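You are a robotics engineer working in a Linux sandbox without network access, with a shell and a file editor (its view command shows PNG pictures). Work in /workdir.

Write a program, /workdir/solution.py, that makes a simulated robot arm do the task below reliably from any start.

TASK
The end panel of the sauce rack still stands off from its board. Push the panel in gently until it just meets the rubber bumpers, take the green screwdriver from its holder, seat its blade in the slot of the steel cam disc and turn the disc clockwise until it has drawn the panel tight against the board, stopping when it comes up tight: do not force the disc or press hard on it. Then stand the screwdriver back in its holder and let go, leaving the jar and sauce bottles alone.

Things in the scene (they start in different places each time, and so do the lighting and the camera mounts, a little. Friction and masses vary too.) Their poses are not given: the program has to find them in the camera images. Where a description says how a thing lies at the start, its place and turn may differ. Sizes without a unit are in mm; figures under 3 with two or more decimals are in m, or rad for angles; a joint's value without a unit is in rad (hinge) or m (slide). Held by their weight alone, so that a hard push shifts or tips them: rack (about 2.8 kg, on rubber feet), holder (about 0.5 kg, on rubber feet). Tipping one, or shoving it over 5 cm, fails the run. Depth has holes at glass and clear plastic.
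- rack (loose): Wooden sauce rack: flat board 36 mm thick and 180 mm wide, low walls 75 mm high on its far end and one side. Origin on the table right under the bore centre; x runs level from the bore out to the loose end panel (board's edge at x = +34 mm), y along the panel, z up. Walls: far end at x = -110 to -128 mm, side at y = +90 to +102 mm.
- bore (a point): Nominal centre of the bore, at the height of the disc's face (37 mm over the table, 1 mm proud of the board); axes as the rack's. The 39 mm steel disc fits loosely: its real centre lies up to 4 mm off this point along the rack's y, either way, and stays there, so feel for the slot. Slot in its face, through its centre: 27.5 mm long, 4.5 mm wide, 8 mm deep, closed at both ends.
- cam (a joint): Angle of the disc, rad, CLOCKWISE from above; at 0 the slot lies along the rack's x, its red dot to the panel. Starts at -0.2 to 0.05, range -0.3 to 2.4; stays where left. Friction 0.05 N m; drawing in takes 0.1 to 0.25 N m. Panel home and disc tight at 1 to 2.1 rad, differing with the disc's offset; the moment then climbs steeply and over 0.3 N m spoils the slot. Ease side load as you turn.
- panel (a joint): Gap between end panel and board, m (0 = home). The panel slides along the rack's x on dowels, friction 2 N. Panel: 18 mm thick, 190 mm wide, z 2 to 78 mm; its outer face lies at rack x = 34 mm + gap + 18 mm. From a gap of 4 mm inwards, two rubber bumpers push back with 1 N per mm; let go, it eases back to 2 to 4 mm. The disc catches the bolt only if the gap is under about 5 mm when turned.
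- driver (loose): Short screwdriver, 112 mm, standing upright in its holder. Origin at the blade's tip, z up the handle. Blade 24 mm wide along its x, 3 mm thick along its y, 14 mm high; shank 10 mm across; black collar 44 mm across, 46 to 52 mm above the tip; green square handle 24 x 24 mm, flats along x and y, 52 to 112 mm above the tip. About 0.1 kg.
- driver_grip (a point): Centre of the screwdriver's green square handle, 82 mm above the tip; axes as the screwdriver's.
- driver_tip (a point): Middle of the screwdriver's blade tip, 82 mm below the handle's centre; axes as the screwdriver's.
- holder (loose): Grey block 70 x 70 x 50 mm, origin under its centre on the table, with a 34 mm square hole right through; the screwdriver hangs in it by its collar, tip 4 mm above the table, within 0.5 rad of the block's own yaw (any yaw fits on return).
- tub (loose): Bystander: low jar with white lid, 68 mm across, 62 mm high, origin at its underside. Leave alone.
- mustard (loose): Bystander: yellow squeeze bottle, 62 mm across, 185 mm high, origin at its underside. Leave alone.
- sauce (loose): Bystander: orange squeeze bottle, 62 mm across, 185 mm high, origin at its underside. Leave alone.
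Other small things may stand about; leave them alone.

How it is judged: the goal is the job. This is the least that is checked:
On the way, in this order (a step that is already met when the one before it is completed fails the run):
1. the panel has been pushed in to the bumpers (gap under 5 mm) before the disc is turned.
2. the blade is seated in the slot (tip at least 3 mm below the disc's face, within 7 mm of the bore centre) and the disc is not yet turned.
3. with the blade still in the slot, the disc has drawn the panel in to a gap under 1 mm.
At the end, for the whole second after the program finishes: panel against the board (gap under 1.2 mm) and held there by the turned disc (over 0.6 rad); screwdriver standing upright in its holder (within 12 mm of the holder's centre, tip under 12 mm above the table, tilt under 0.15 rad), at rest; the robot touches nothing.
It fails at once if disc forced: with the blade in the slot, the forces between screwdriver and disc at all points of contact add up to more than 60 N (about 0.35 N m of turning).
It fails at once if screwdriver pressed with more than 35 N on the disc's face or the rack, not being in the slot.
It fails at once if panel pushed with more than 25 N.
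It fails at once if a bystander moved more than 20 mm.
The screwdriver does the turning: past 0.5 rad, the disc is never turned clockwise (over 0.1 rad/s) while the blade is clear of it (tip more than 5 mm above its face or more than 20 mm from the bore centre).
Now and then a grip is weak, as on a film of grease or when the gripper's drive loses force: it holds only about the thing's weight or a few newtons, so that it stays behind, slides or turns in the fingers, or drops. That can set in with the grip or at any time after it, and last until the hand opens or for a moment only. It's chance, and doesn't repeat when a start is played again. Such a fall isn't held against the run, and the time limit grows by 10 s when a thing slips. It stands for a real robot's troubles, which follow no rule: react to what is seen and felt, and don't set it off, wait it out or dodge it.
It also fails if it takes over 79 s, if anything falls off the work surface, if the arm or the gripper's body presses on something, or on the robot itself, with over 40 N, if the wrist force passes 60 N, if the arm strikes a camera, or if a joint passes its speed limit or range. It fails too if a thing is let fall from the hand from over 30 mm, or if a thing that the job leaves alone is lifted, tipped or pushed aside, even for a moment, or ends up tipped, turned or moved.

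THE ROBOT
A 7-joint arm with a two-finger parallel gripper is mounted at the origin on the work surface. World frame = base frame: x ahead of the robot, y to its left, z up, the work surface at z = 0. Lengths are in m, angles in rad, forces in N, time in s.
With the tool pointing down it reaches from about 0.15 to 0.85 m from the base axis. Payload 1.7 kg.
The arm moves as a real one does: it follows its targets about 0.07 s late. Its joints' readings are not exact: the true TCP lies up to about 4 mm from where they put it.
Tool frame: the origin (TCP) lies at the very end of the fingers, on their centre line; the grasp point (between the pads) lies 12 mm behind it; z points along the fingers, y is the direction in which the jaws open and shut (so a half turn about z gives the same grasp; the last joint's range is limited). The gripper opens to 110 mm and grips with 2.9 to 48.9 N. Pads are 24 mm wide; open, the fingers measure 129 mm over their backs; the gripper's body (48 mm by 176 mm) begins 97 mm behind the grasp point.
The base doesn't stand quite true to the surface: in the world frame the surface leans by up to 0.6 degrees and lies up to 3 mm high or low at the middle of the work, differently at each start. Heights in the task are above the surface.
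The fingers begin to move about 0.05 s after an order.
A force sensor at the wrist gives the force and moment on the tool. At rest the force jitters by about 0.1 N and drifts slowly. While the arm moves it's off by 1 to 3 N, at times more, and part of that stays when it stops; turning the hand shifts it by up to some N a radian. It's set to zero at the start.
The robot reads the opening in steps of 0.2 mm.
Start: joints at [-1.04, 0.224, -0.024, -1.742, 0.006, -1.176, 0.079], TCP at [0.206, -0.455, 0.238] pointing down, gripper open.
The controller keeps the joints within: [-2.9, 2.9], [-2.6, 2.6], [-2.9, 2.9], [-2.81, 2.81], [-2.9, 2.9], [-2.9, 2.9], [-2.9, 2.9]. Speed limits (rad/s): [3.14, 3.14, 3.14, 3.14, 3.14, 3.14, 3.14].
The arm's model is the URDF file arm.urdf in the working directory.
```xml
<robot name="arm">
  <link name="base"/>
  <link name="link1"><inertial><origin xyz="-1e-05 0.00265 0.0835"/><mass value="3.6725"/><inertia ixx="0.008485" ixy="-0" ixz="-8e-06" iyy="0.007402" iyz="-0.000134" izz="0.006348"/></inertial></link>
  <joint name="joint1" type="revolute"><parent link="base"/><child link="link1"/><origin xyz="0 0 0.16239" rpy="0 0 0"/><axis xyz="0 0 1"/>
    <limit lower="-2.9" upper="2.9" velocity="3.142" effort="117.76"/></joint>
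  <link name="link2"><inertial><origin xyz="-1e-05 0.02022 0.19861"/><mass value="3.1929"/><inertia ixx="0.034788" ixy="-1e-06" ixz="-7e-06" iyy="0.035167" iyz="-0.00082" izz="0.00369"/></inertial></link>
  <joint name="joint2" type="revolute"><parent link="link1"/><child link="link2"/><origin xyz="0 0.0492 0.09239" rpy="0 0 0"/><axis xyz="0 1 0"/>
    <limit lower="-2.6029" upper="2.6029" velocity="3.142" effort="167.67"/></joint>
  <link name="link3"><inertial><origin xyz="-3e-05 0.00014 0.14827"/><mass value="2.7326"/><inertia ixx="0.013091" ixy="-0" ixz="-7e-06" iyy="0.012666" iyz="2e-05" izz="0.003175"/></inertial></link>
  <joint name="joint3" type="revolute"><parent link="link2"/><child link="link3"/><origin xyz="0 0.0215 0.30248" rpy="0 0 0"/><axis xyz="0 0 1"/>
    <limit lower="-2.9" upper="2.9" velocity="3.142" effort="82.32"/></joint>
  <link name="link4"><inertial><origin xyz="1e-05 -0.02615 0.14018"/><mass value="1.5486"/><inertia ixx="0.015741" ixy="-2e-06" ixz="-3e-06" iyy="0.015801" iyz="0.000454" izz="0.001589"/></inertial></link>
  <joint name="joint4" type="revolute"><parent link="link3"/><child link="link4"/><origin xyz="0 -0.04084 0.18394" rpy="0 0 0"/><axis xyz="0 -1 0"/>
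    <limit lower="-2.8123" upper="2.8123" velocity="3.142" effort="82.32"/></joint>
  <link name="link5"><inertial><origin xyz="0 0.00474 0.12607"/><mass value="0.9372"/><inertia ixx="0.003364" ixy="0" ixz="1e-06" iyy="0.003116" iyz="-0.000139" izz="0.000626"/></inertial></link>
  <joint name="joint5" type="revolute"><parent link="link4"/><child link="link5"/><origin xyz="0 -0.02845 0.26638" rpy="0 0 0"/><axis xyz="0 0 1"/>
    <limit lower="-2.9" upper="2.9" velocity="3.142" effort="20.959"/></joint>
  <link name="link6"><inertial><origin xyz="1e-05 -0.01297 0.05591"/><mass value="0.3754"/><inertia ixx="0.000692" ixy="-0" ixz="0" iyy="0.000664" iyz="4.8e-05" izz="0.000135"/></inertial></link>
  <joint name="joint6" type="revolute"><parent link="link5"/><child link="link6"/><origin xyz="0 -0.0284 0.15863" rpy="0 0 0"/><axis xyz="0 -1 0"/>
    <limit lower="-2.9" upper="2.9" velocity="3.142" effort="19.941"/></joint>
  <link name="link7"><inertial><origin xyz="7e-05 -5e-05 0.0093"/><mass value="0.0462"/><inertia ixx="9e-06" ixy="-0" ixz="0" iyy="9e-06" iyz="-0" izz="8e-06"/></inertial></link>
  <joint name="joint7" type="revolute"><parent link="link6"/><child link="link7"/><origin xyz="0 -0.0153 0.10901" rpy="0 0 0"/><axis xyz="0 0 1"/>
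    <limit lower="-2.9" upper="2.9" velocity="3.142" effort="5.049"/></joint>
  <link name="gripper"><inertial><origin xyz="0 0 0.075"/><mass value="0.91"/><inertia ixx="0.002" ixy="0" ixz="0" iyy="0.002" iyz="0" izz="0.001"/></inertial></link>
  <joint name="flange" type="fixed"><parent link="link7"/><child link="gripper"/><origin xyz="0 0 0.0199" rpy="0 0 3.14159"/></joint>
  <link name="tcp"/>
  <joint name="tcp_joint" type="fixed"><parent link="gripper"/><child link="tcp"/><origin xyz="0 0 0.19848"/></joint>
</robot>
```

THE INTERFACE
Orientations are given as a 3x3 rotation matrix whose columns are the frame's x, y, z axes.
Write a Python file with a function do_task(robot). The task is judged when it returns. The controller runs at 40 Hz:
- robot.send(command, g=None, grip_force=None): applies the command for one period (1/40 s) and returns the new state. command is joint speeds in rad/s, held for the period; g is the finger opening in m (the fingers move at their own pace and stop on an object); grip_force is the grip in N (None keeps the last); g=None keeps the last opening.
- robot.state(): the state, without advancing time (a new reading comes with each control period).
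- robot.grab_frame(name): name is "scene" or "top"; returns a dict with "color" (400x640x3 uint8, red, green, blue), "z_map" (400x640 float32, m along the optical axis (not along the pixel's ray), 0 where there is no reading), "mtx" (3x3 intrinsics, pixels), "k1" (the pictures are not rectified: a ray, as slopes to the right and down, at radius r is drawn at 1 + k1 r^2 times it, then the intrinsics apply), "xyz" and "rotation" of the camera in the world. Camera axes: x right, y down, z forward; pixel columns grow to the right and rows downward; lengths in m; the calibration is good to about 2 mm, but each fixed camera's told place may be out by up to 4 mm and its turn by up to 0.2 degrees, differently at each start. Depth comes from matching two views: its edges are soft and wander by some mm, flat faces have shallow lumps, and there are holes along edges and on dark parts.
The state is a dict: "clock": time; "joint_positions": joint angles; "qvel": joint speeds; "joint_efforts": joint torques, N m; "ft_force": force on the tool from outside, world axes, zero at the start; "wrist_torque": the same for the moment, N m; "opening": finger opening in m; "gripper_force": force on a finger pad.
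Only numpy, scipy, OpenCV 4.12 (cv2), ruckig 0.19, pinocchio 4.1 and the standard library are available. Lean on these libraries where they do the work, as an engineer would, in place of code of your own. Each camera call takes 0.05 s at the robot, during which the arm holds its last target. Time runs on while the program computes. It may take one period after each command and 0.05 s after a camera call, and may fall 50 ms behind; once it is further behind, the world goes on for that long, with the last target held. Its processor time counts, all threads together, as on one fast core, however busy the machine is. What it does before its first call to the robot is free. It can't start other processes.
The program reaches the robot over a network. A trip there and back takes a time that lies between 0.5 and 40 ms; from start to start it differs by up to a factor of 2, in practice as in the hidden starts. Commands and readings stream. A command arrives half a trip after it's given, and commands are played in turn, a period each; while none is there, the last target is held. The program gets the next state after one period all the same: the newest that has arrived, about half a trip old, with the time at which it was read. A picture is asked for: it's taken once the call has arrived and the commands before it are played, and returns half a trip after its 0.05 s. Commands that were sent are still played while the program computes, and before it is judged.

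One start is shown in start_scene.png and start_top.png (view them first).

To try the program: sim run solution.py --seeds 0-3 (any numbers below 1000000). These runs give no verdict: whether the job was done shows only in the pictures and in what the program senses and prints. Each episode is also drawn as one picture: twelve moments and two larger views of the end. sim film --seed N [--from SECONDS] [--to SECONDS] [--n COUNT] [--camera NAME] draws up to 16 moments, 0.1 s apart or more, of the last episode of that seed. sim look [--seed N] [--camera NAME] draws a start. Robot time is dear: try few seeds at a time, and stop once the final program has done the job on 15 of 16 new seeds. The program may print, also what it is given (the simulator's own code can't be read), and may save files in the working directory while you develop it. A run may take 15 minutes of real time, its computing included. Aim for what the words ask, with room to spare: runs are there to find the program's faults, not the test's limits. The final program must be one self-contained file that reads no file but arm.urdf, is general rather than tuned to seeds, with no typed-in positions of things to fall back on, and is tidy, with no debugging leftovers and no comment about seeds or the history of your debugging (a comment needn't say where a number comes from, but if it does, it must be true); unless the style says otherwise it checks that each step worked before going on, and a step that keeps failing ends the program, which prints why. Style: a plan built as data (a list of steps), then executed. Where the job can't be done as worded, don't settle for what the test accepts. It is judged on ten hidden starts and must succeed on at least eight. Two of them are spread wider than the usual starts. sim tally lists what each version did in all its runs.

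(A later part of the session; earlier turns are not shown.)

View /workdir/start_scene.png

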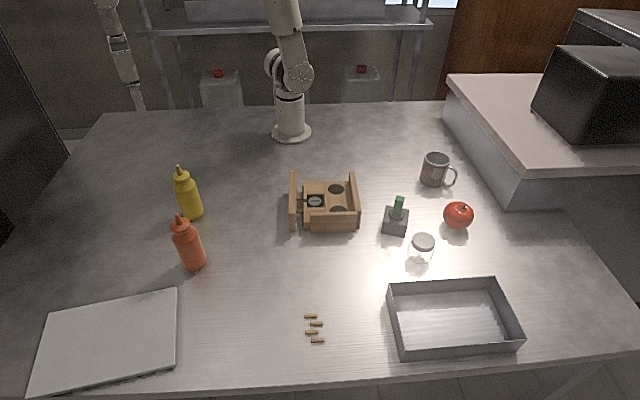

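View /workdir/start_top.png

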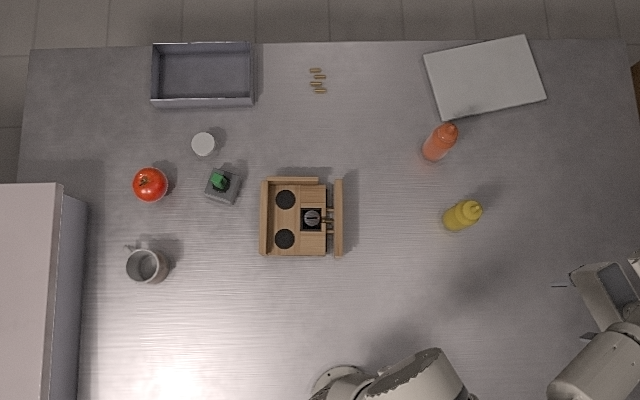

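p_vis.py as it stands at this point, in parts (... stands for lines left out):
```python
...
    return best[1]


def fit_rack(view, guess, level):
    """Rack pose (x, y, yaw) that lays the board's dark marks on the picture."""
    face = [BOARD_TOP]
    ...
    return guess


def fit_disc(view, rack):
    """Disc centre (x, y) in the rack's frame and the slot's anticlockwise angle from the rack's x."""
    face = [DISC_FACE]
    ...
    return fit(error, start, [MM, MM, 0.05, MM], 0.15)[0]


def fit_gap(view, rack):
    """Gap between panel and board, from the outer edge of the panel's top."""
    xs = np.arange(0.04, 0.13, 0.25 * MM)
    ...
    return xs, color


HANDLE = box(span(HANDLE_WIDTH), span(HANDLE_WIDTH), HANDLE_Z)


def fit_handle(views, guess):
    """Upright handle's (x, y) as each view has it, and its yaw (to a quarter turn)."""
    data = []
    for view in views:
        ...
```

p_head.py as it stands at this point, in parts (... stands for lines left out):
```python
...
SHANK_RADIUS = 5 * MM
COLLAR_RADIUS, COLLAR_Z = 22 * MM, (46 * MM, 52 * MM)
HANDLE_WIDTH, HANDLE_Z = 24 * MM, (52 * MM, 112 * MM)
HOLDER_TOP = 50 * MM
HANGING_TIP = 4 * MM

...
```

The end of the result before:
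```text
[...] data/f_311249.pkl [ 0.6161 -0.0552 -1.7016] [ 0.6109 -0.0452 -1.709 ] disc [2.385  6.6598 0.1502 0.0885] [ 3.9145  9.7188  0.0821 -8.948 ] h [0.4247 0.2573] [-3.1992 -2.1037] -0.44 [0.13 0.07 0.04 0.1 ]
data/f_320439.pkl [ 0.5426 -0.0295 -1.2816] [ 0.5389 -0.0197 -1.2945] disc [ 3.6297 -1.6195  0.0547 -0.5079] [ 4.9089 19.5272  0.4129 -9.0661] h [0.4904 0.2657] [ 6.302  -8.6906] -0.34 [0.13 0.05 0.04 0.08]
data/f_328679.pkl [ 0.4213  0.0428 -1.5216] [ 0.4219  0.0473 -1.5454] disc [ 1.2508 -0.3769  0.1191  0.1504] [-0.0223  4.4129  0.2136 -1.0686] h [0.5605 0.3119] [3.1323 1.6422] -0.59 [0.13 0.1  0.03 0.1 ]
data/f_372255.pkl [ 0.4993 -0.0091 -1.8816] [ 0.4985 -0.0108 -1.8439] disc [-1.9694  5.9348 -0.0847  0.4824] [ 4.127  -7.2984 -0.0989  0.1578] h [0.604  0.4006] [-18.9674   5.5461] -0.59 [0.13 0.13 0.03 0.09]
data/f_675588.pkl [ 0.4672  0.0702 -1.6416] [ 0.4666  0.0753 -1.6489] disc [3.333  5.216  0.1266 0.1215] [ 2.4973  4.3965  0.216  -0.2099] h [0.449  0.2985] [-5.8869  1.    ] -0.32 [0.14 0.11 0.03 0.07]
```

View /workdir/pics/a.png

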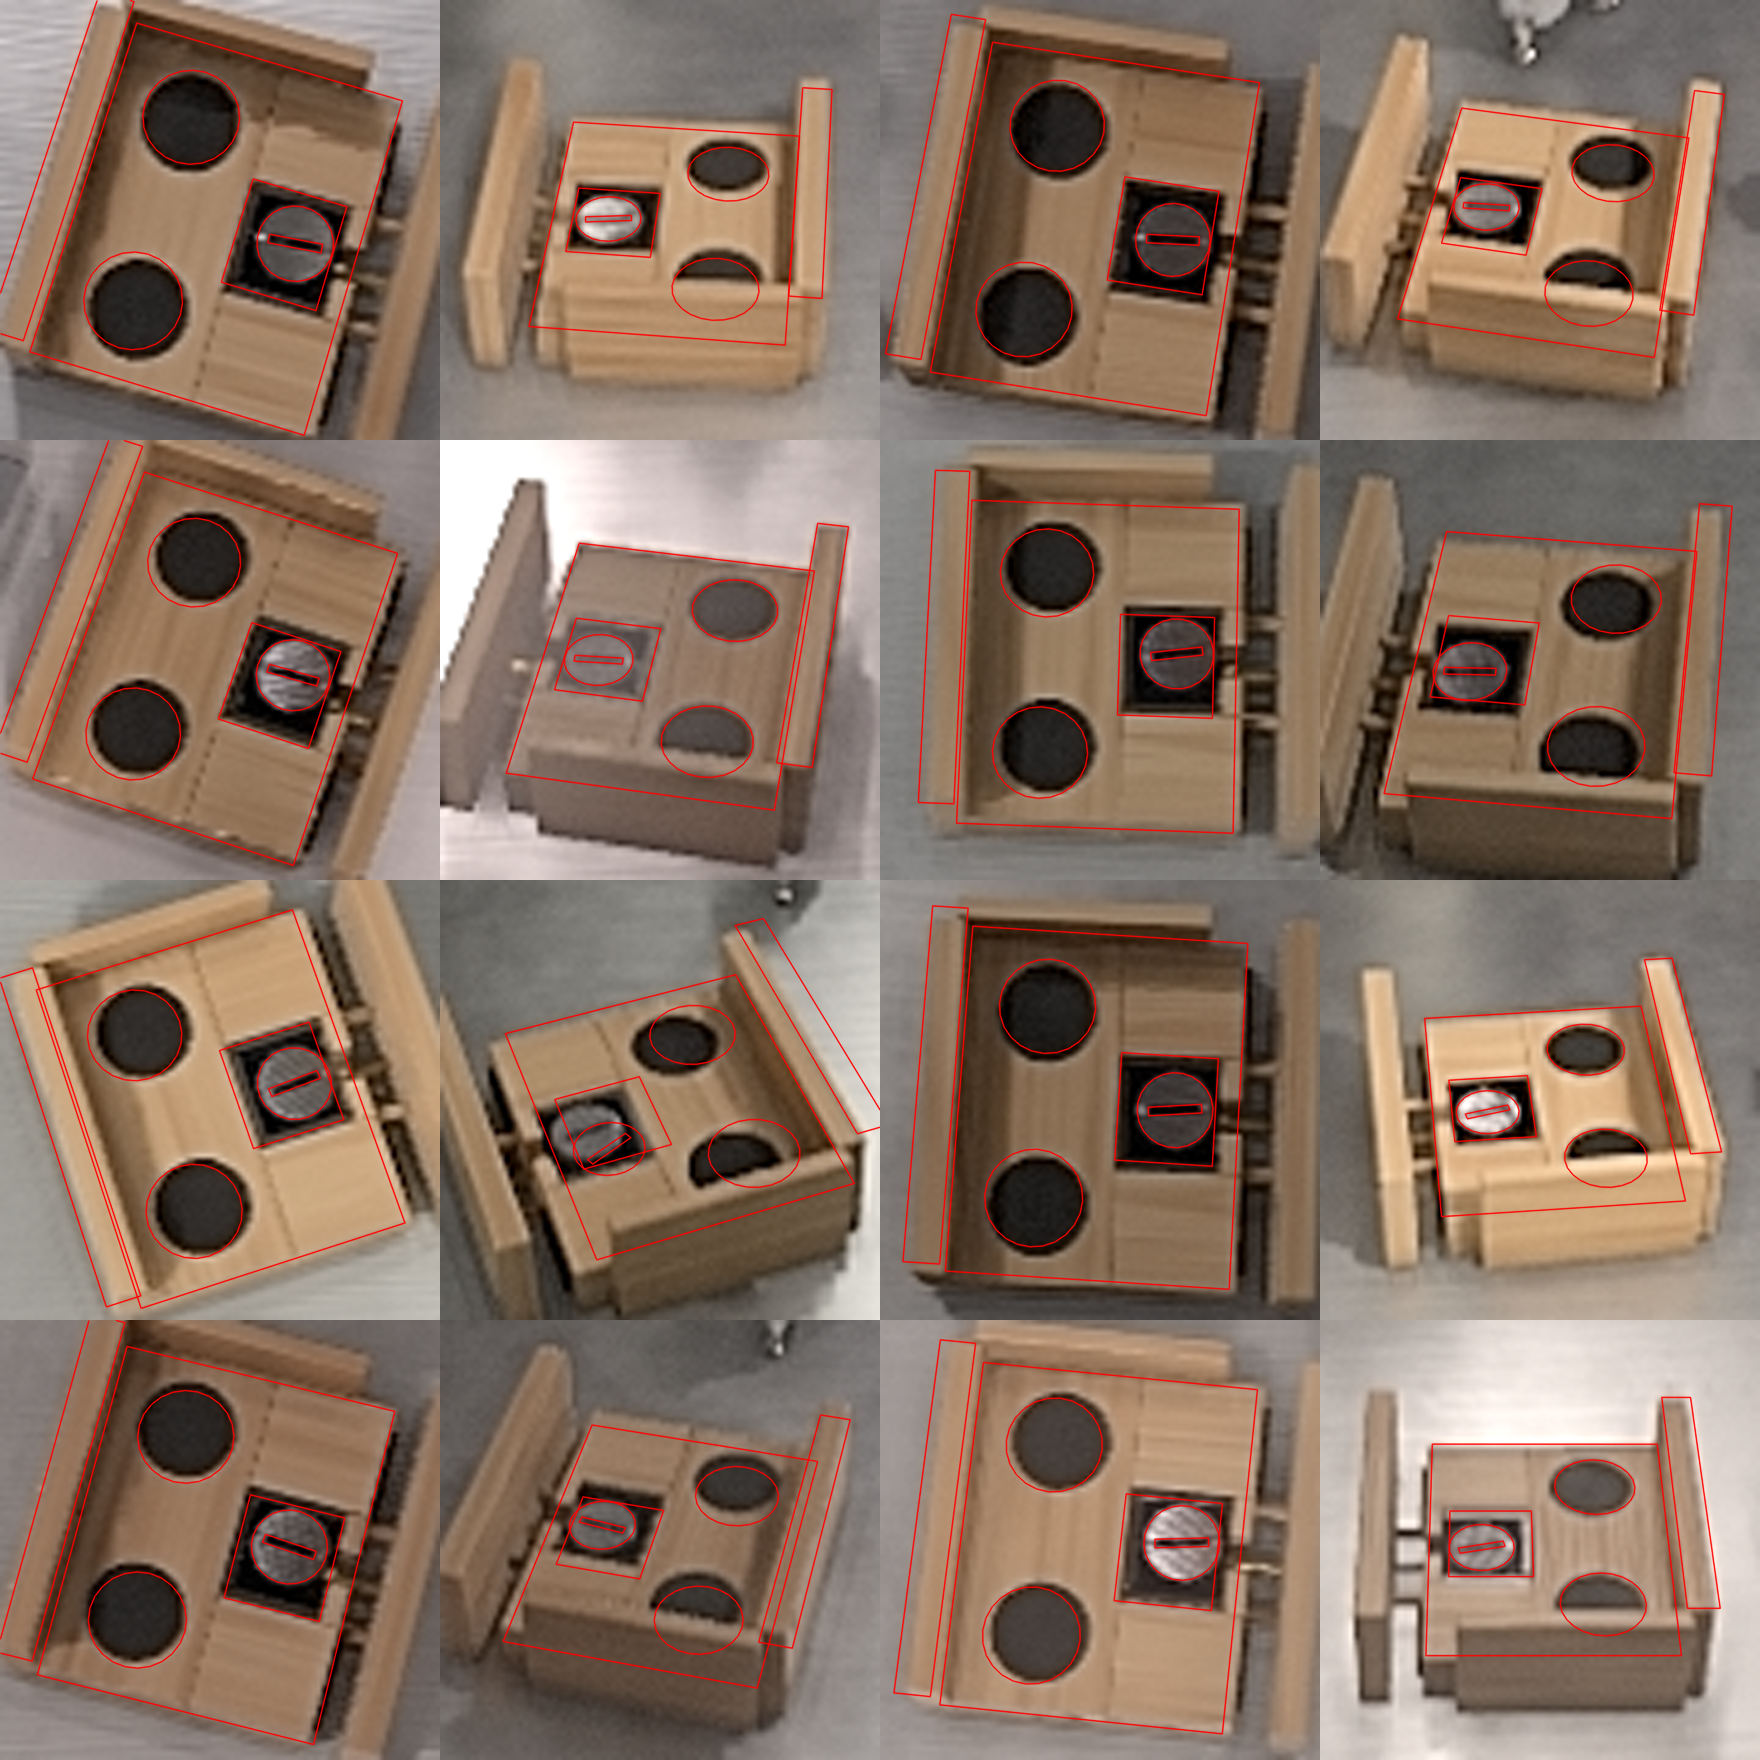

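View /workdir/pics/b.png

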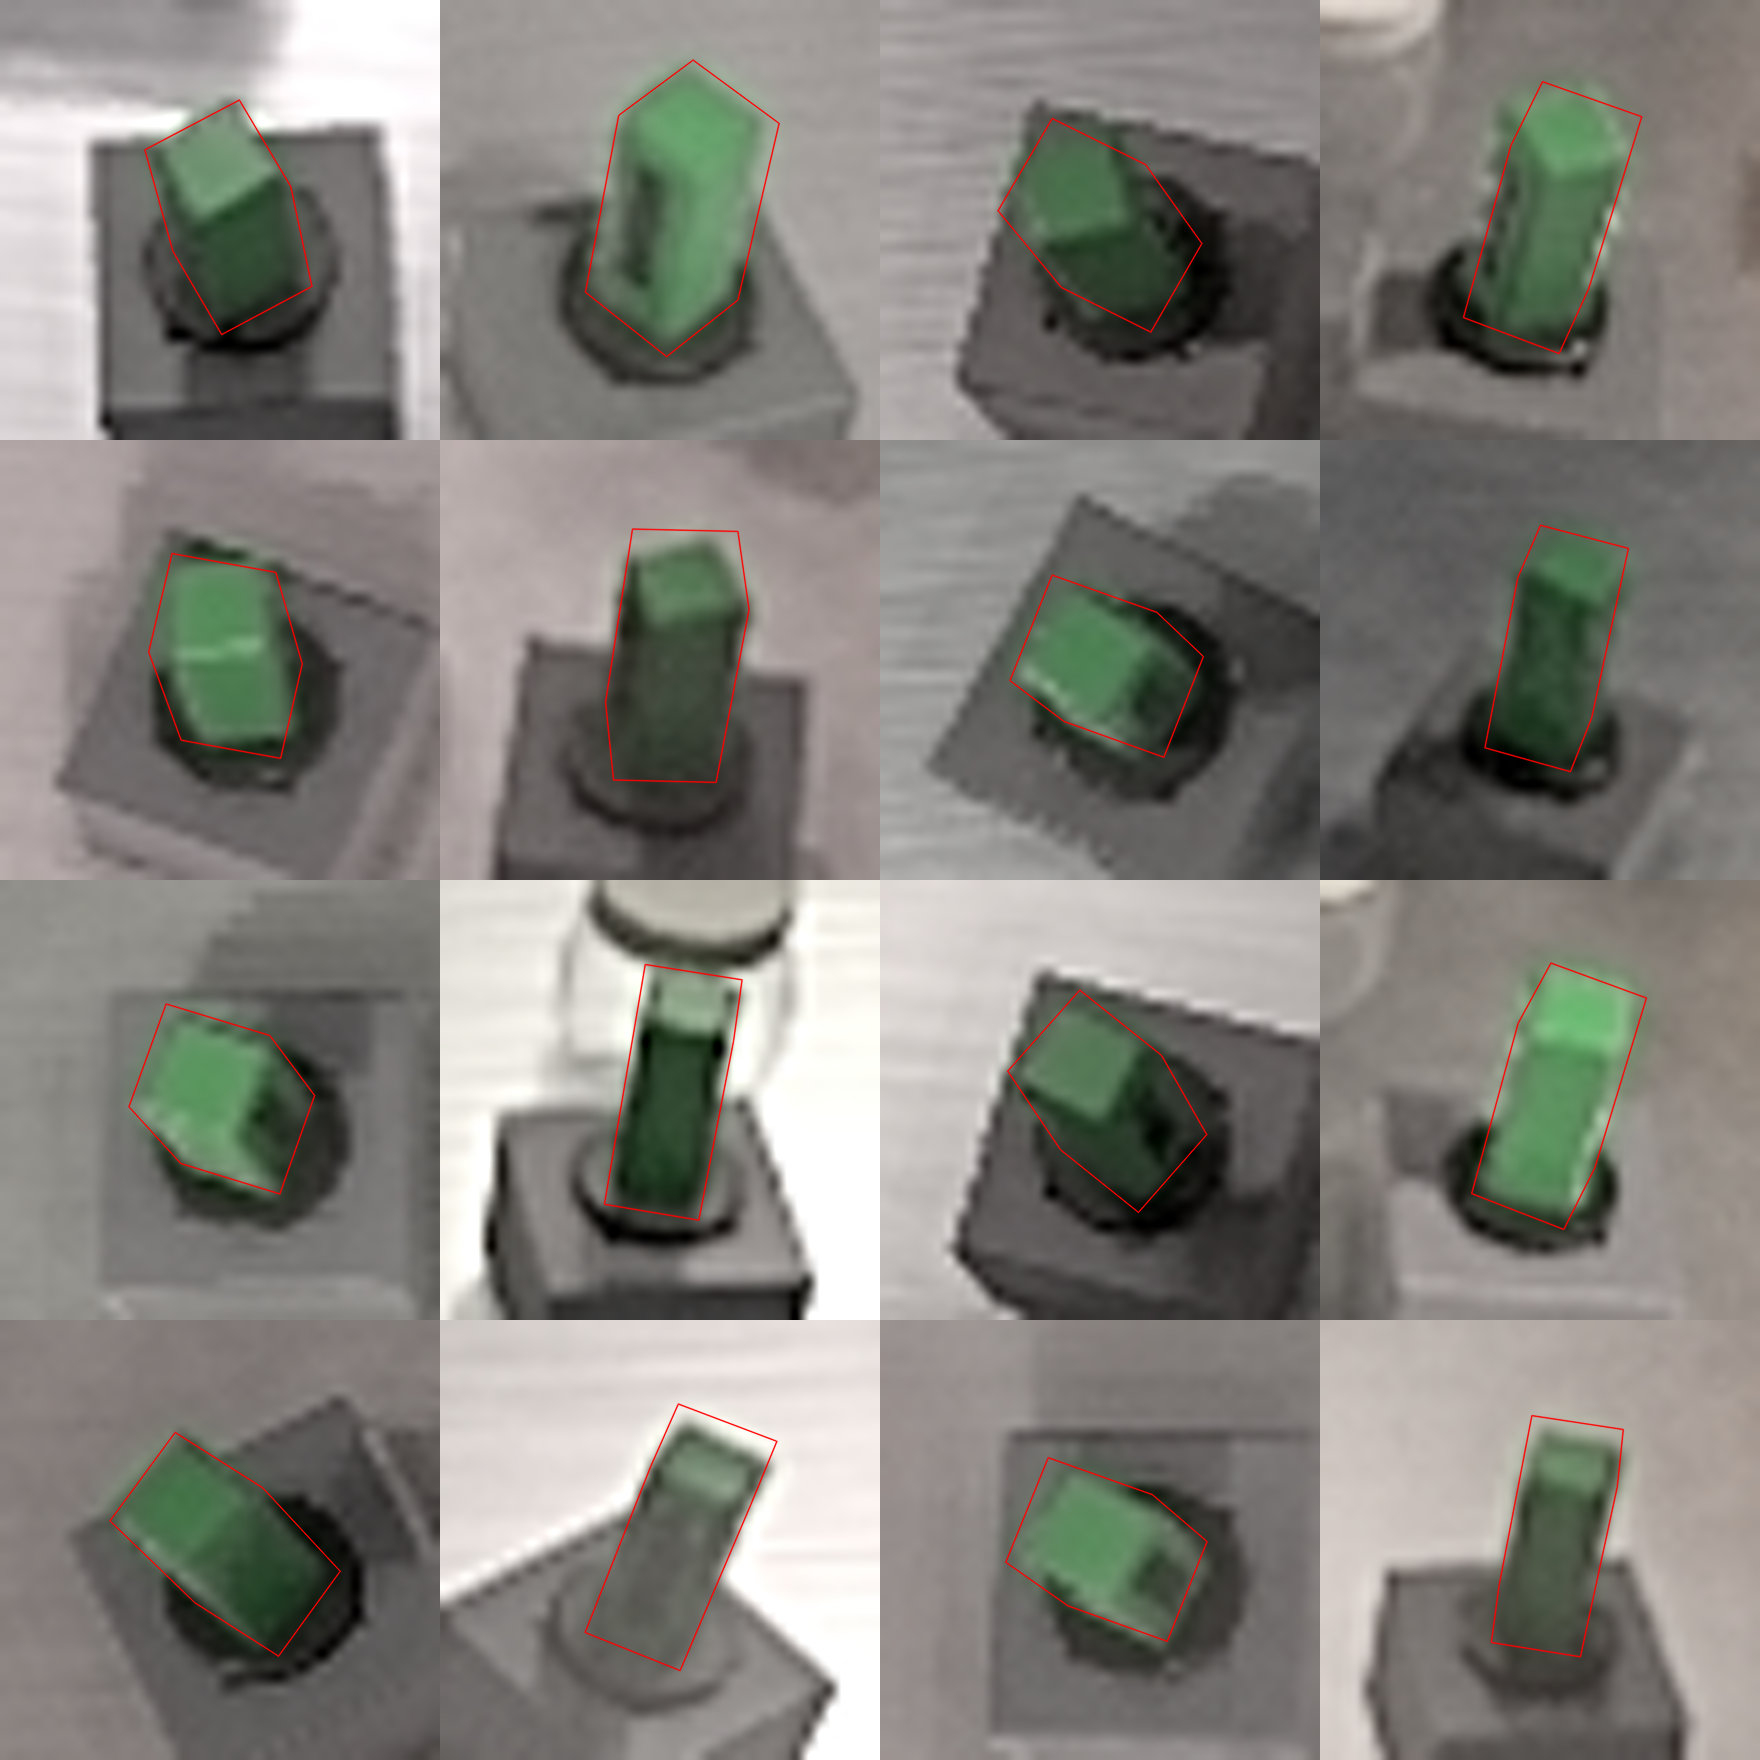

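```bash
cd /workdir; python3 - <<'E'
s=open('p_vis.py').read()
a=s.index('def fit_rack');b=s.index('def fit_disc')
s=s[:a]+'''def fit_rack(view, guess):
    """Rack pose (x, y, yaw) that lays the board's dark marks on the picture."""
    face = [BOARD_TOP]
    marks = [cylinder(PAD_RADIUS, face, PAD_X, PAD_Y), cylinder(PAD_RADIUS, face, PAD_X, -PAD_Y),
             box(POCKET_X, POCKET_Y, face)]
    for blur in (2.0, 0.6):
        rack = pose([*guess[:2], 0], guess[2])
        pixels = view.pixels_in(place(rack, box((-0.1, 0.019), span(0.164), face)))
        pixels = pixels[view.cover(place(rack, cylinder(DISC_RADIUS + 5 * MM, face)), pixels) < 0.5]
        color = view.color[pixels[:, 1], pixels[:, 0]]
        values = woodness(color) if blur > 1 else color[:, 0] / np.median(color[:, 0]) / 2
        guess, _ = fit(lambda p: paint_error(view, [place(pose([*p[:2], 0], p[2]), m) for m in marks],
                                             pixels, values, blur=blur), guess, [MM, MM, 0.01], 0.05)
    return guess


'''+s[b:]
a=s.index('def fit_gap')
s=s[:a]+'''def fit_gap(view, rack, points):
    """Gap between panel and board: roughly from depth, then from the outer edge of the panel's top."""
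    local = place(rack.inverse(), points)
    top = local[(abs(local[:, 0] - 0.075) < 0.05) & (abs(local[:, 1]) < 0.07) & (abs(local[:, 2] - PANEL_TOP) < 0.012)]
    if len(top) < 100:
        raise StepFailed("the panel is not in view")
    xs = np.median(top[:, 0]) + PANEL_THICKNESS / 2 + np.arange(-12, 12, 0.25) * MM
    grid = np.stack(np.meshgrid(xs, np.linspace(-0.075, 0.075, 60), [PANEL_TOP]), -1)[:, :, 0]
    at = view.project(place(rack, grid)).astype(np.float32)
    return xs - PANEL_HOME - PANEL_THICKNESS, cv2.remap(view.color, at[..., 0], at[..., 1], cv2.INTER_LINEAR).mean(0)


def facing(view, frame, width, zs):
    """The side faces of a square prism that the view sees, by the quarter turn that each looks along."""
    faces = {}
    for quarter in range(4):
        side = frame * pose([0, 0, 0], quarter * np.pi / 2)
        if (view.origin - side.translation) @ side.rotation[:, 0] > width / 2:
            faces[quarter] = place(side, box([width / 2], span(width), zs))
    return faces


def fit_standing_driver(view, guess, holder):
    """Place and yaw (to a quarter turn) of the screwdriver hanging in its holder."""
    pixels = view.pixels_in(place(pose([*guess, HANGING_TIP]), np.r_[HANDLE, COLLAR]), margin=4)
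    values = np.sqrt(view.color[pixels[:, 1], pixels[:, 0]])
    grey = values.mean(1, keepdims=True)
    values = grey + 2 * (values - grey)
    cover = view.cover(place(holder, box(span(HOLDER_WIDTH), span(HOLDER_WIDTH), [HOLDER_TOP])), pixels)

    def error(p):
        driver = pose([*p[:2], HANGING_TIP], p[2])
        solids = [place(driver, COLLAR), *facing(view, driver, HANDLE_WIDTH, HANDLE_Z).values(),
                  place(driver, HANDLE[1::2])]
        return paint_error(view, solids, pixels, values, backdrop=np.c_[cover, 1 - cover])

    fits = [fit(error, [*guess, yaw], [MM, MM, 0.05], 0.7) for yaw in (-0.6, -0.2, 0.2, 0.6)]
    return min(fits, key=lambda f: f[1])[0]


def fit_holder(points, near):
    """Holder pose from the outline of its top in the depth map."""
    top = points[(np.linalg.norm(points[:, :2] - near, axis=1) < 0.06) & (abs(points[:, 2] - HOLDER_TOP) < 0.008)]
    if len(top) < 150:
        raise StepFailed("no holder under the screwdriver")
    centre, _, angle = cv2.minAreaRect((top[:, :2] / MM).astype(np.float32))
    return pose([centre[0] * MM, centre[1] * MM, 0], np.radians(angle))


def stripe_score(view, driver):
    """How much darker the middle of each visible handle face is than the rest of it."""
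    scores = {}
    for quarter in facing(view, driver, HANDLE_WIDTH, HANDLE_Z):
        side = driver * pose([0, 0, 0], quarter * np.pi / 2)
        grid = np.stack(np.meshgrid([HANDLE_WIDTH / 2], np.linspace(-0.009, 0.009, 7), np.linspace(0.066, 0.098, 9)), -1)[:, 0]
        at = view.project(place(side, grid)).astype(np.float32)
        green = cv2.remap(view.color[..., 1], at[..., 0], at[..., 1], cv2.INTER_LINEAR).mean(1)
        sight = view.origin - side.translation
        scores[quarter] = (green.round(), round(sight @ side.rotation[:, 0] / np.linalg.norm(sight), 2))
    return scores


'''
open('p_vis.py','w').write(s)
s=open('p_head.py').read()
s=s.replace("HOLDER_TOP = 50 * MM","HOLDER_WIDTH, HOLDER_TOP = 70 * MM, 50 * MM")
s+='''HANDLE = box(span(HANDLE_WIDTH), span(HANDLE_WIDTH), HANDLE_Z)
COLLAR = cylinder(COLLAR_RADIUS, COLLAR_Z)


'''
open('p_head.py','w').write(s)
s=open('t1.py').read()
s=s.replace("fit_rack(top,g,0)","fit_rack(top,g)").replace("h,yaw=fit_handle([top,sc],[*c[:2],.004]);","H=fit_holder(P,c[:2]);h=[fit_standing_driver(v,H.translation[:2],H) for v in(top,sc)];yaw=h[0][2];").replace("(h[1]-h[0])*1e3","(h[1]-h[0])*1e3,(H.translation[:2]-h[0][:2])*1e3").replace("place(pose([*hh,.004],yaw),HANDLE)],[*hh,.08]","place(pose([*hh[:2],.004],hh[2]),HANDLE),place(pose([*hh[:2],.004],hh[2]),COLLAR),place(H,box(span(.07),span(.07),[.05]))],[*hh[:2],.08]")
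s=s.replace("    face=[.036]","    face=[.036]\n    for v,hh in zip((top,sc),h): print('    ',stripe_score(v,pose([*hh[:2],.004],hh[2])))\n    xs,cc=fit_gap(top,rack,P);print('   ',(xs[::6]*1e3).round(),'\\n   ',cc[::6,0].round(),'\\n   ',(woodness(cc[::6])*100).round())")
open('t1.py','w').write(s)
E
OMP_NUM_THREADS=1 python3 t1.py
python3 - <<'E'
import pinocchio as pin,numpy as np
m=pin.buildModelFromUrdf('/workdir/arm.urdf');d=m.createData()
pin.framesForwardKinematics(m,d,np.array([-1.04, 0.224, -0.024, -1.742, 0.006, -1.176, 0.079]));print(d.oMf[m.getFrameId('tcp')])
E
```

View /workdir/pics/a.png

View /workdir/pics/b.png

```text
data/f_136809.pkl [ 0.4335  0.0256 -1.7016] [ 0.4311  0.0303 -1.734 ] disc [0.4174 3.001  0.0764 0.1505] [-1.4773 -0.259   0.1106  1.1856] h [0.6556 0.2048 0.8194] [   -2.5337     2.904  -1656.8789] [3.5155 1.0659] 0.82 [0.17 0.09 0.03 0.37]
     {1: (array([89., 81., 72., 66., 66., 68., 70.], dtype=float32), np.float64(0.17)), 2: (array([67., 72., 73., 73., 73., 71., 78.], dtype=float32), np.float64(0.33))}
     {0: (array([125., 107.,  81.,  73.,  92., 119., 131.], dtype=float32), np.float64(0.55)), 1: (array([148., 149., 149., 148., 148., 148., 149.], dtype=float32), np.float64(0.27))}
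    [ 7.  9. 10. 12. 13. 15. 16. 18. 19. 21. 22. 24. 25. 27. 28. 30.] 
    [152. 153. 156. 158. 159. 157. 149. 134. 116. 103. 101. 102. 103. 103. 104. 106.] 
    [36. 36. 35. 34. 32. 31. 29. 27. 25. 21. 16. 11.  8.  6.  4.  4.]
data/f_295248.pkl [ 0.4912  0.0621 -1.8216] [ 0.4921  0.0695 -1.8145] disc [ 1.0057  1.0774  0.099  -0.004 ] [ 0.346  -2.6721  0.0938 -0.8071] h [0.6008 0.3114 0.075 ] [  -7.4883    2.1244 -184.566 ] [ 0.0868 -0.1077] 0.08 [0.17 0.07 0.03 0.24]
     {2: (array([66., 61., 62., 62., 63., 62., 60.], dtype=float32), np.float64(0.3)), 3: (array([55., 53., 42., 44., 53., 58., 63.], dtype=float32), np.float64(0.16))}
     {0: (array([ 90.,  90., 109., 112., 111., 109., 104.], dtype=float32), np.float64(0.63)), 3: (array([126., 119., 108.,  97.,  86.,  76.,  70.], dtype=float32), np.float64(0.22))}
    [15. 16. 18. 19. 21. 22. 24. 25. 27. 28. 30. 31. 33. 34. 36. 37.] 
    [148. 149. 150. 149. 145. 139. 123.  98.  80.  77.  78.  78.  78.  78.  79.  80.] 
    [35. 35. 33. 32. 31. 29. 27. 27. 26. 20. 15. 12.  9.  8.  7.  6.]
data/f_298022.pkl [ 0.5527  0.0296 -1.8216] [ 0.5512  0.0319 -1.8262] disc [-0.429   3.7458  0.0518 -0.4041] [-0.2471 -1.0061  0.0989 -0.138 ] h [0.6335 0.2254 0.1781] [  -2.1292    3.6148 -207.5239] [1.5783 0.0202] 0.18 [0.13 0.08 0.03 0.22]
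     {2: (array([121., 122., 120., 121., 121., 120., 116.], dtype=float32), np.float64(0.33)), 3: (array([92., 88., 85., 82., 82., 82., 86.], dtype=float32), np.float64(0.08))}
     {0: (array([64., 69., 68., 69., 68., 65., 70.], dtype=float32), np.float64(0.6)), 3: (array([69., 58., 53., 51., 52., 56., 59.], dtype=float32), np.float64(0.18))}
    [ 7.  9. 10. 12. 13. 15. 16. 18. 19. 21. 22. 24. 25. 27. 28. 30.] 
    [159. 161. 161. 160. 158. 155. 154. 161. 171. 177. 176. 175. 175. 175. 175. 175.] 
    [34. 34. 34. 33. 32. 30. 26. 22. 18. 14. 12. 10.  9.  8.  8.  8.]
data/f_311249.pkl [ 0.6161 -0.0552 -1.7016] [ 0.6147 -0.0484 -1.7025] disc [-0.0225  2.4381  0.1359  0.1929] [1.4448 5.7217 0.1036 0.3892] h [ 0.4231  0.2568 -0.5868] [-2.3852 -0.8676 73.5797] [-0.1563  0.3049] -0.59 [0.15 0.06 0.03 0.25]
     {2: (array([ 87., 105., 120., 124., 123., 118., 102.], dtype=float32), np.float64(0.04)), 3: (array([75., 62., 50., 48., 55., 61., 68.], dtype=float32), np.float64(0.22))}
     {0: (array([68., 61., 66., 69., 71., 68., 72.], dtype=float32), np.float64(0.72)), 1: (array([ 84.,  87.,  90.,  91.,  94.,  96., 100.], dtype=float32), np.float64(0.14))}
    [10. 12. 13. 15. 16. 18. 19. 21. 22. 24. 25. 27. 28. 30. 31. 33.] 
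    [145. 146. 147. 148. 150. 152. 153. 148. 135. 112.  92.  92.  91.  91.  90.  90.] 
    [33. 33. 33. 32. 30. 29. 26. 24. 21. 20. 18. 13.  9.  6.  4.  3.]
data/f_320439.pkl [ 0.5426 -0.0295 -1.2816] [ 0.5403 -0.0237 -1.2999] disc [-0.3381 -2.0075  0.0617 -0.4059] [  0.2076 -17.4511  -0.2928  11.9357] h [ 0.4902  0.2649 -0.3057] [  5.2868  -6.5504 -70.0498] [-0.8593 -0.0383] -0.31 [0.15 0.05 0.03 0.32]
     {2: (array([137., 148., 145., 146., 149., 145., 123.], dtype=float32), np.float64(0.15)), 3: (array([73., 64., 50., 53., 68., 82., 72.], dtype=float32), np.float64(0.22))}
     {0: (array([54., 61., 69., 70., 70., 65., 66.], dtype=float32), np.float64(0.72)), 1: (array([130., 140., 151., 160., 169., 179., 187.], dtype=float32), np.float64(0.01))}
    [ 8. 10. 11. 13. 14. 16. 17. 19. 20. 22. 23. 25. 26. 28. 29. 31.] 
    [194. 194. 194. 192. 191. 191. 192. 187. 170. 144. 126. 122. 122. 122. 123. 123.] 
    [35. 35. 35. 35. 34. 32. 29. 27. 25. 24. 21. 17. 13. 10.  8.  6.]
data/f_328679.pkl [ 0.4213  0.0428 -1.5216] [ 0.4196  0.0466 -1.5223] disc [0.7162 1.946  0.0944 0.1544] [-0.4922  6.5045  0.1514 -0.8926] h [ 0.5606  0.312  -0.2683] [ 0.2275  1.9091 17.7878] [-0.4117  1.7823] -0.27 [0.14 0.09 0.03 0.2 ]
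     {2: (array([64., 62., 56., 56., 56., 56., 56.], dtype=float32), np.float64(0.2)), 3: (array([55., 38., 22., 25., 39., 56., 56.], dtype=float32), np.float64(0.26))}
     {0: (array([142., 146., 146., 146., 143., 139., 159.], dtype=float32), np.float64(0.67)), 3: (array([156., 155., 152., 145., 137., 132., 129.], dtype=float32), np.float64(0.14))}
    [ 7.  9. 10. 12. 13. 15. 16. 18. 19. 21. 22. 24. 25. 27. 28. 30.] 
    [131. 133. 133. 134. 137. 139. 137. 127. 108.  87.  75.  75.  76.  76.  76.  76.] 
    [34. 34. 34. 33. 31. 29. 27. 25. 24. 24. 21. 16. 11.  9.  7.  6.]
data/f_372255.pkl [ 0.4993 -0.0091 -1.8816] [ 0.5018 -0.0095 -1.8622] disc [ 0.0554  3.3493 -0.0636  0.2639] [-17.0883  -2.6189   1.2434 -11.4742] h [ 0.6051  0.4012 -0.6639] [-16.5184   1.3305 105.0409] [1.1744 1.6083] -0.66 [0.16 0.06 0.05 0.25]
     {2: (array([112., 117., 110., 106., 102.,  97.,  92.], dtype=float32), np.float64(0.05)), 3: (array([70., 67., 67., 67., 68., 69., 66.], dtype=float32), np.float64(0.39))}
     {0: (array([ 99.,  98.,  92.,  92.,  97., 104., 102.], dtype=float32), np.float64(0.68)), 3: (array([156., 150., 143., 135., 130., 124., 116.], dtype=float32), np.float64(0.01))}
    [ 6.  7.  9. 10. 12. 13. 15. 16. 18. 19. 21. 22. 24. 25. 27. 28.] 
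    [149. 145. 142. 142. 143. 145. 144. 138. 124. 109. 104. 104. 104. 104. 104. 104.] 
    [34. 35. 36. 36. 34. 32. 29. 27. 25. 23. 19. 15. 12. 10.  9.  8.]
data/f_675588.pkl [ 0.4672  0.0702 -1.6416] [ 0.4691  0.0717 -1.6394] disc [0.0789 2.488  0.1196 0.0845] [-1.1184  1.726   0.2139 -0.3963] h [ 0.4479  0.2971 -0.5177] [  1.1207   1.0991 134.6422] [-1.779  -0.5863] -0.52 [0.15 0.06 0.03 0.23]
     {2: (array([ 96.,  93., 101., 114., 118., 116., 107.], dtype=float32), np.float64(0.03)), 3: (array([116., 104.,  79.,  71.,  72.,  90., 105.], dtype=float32), np.float64(0.25))}
     {0: (array([77., 83., 86., 87., 87., 83., 84.], dtype=float32), np.float64(0.73))}
    [ 8.  9. 11. 12. 14. 15. 17. 18. 20. 21. 23. 24. 26. 27. 29. 30.] 
    [176. 176. 175. 174. 173. 171. 167. 158. 145. 136. 134. 133. 133. 133. 134. 135.] 
    [30. 30. 30. 30. 29. 27. 25. 23. 21. 19. 15. 13. 10.  9.  8.  8.]
  R =
    0.413312    -0.910589  1.70838e-05
   -0.910589    -0.413312   0.00039688
-0.000354334 -0.000179592           -1
  p = 0.206709 -0.45534 0.238418
```

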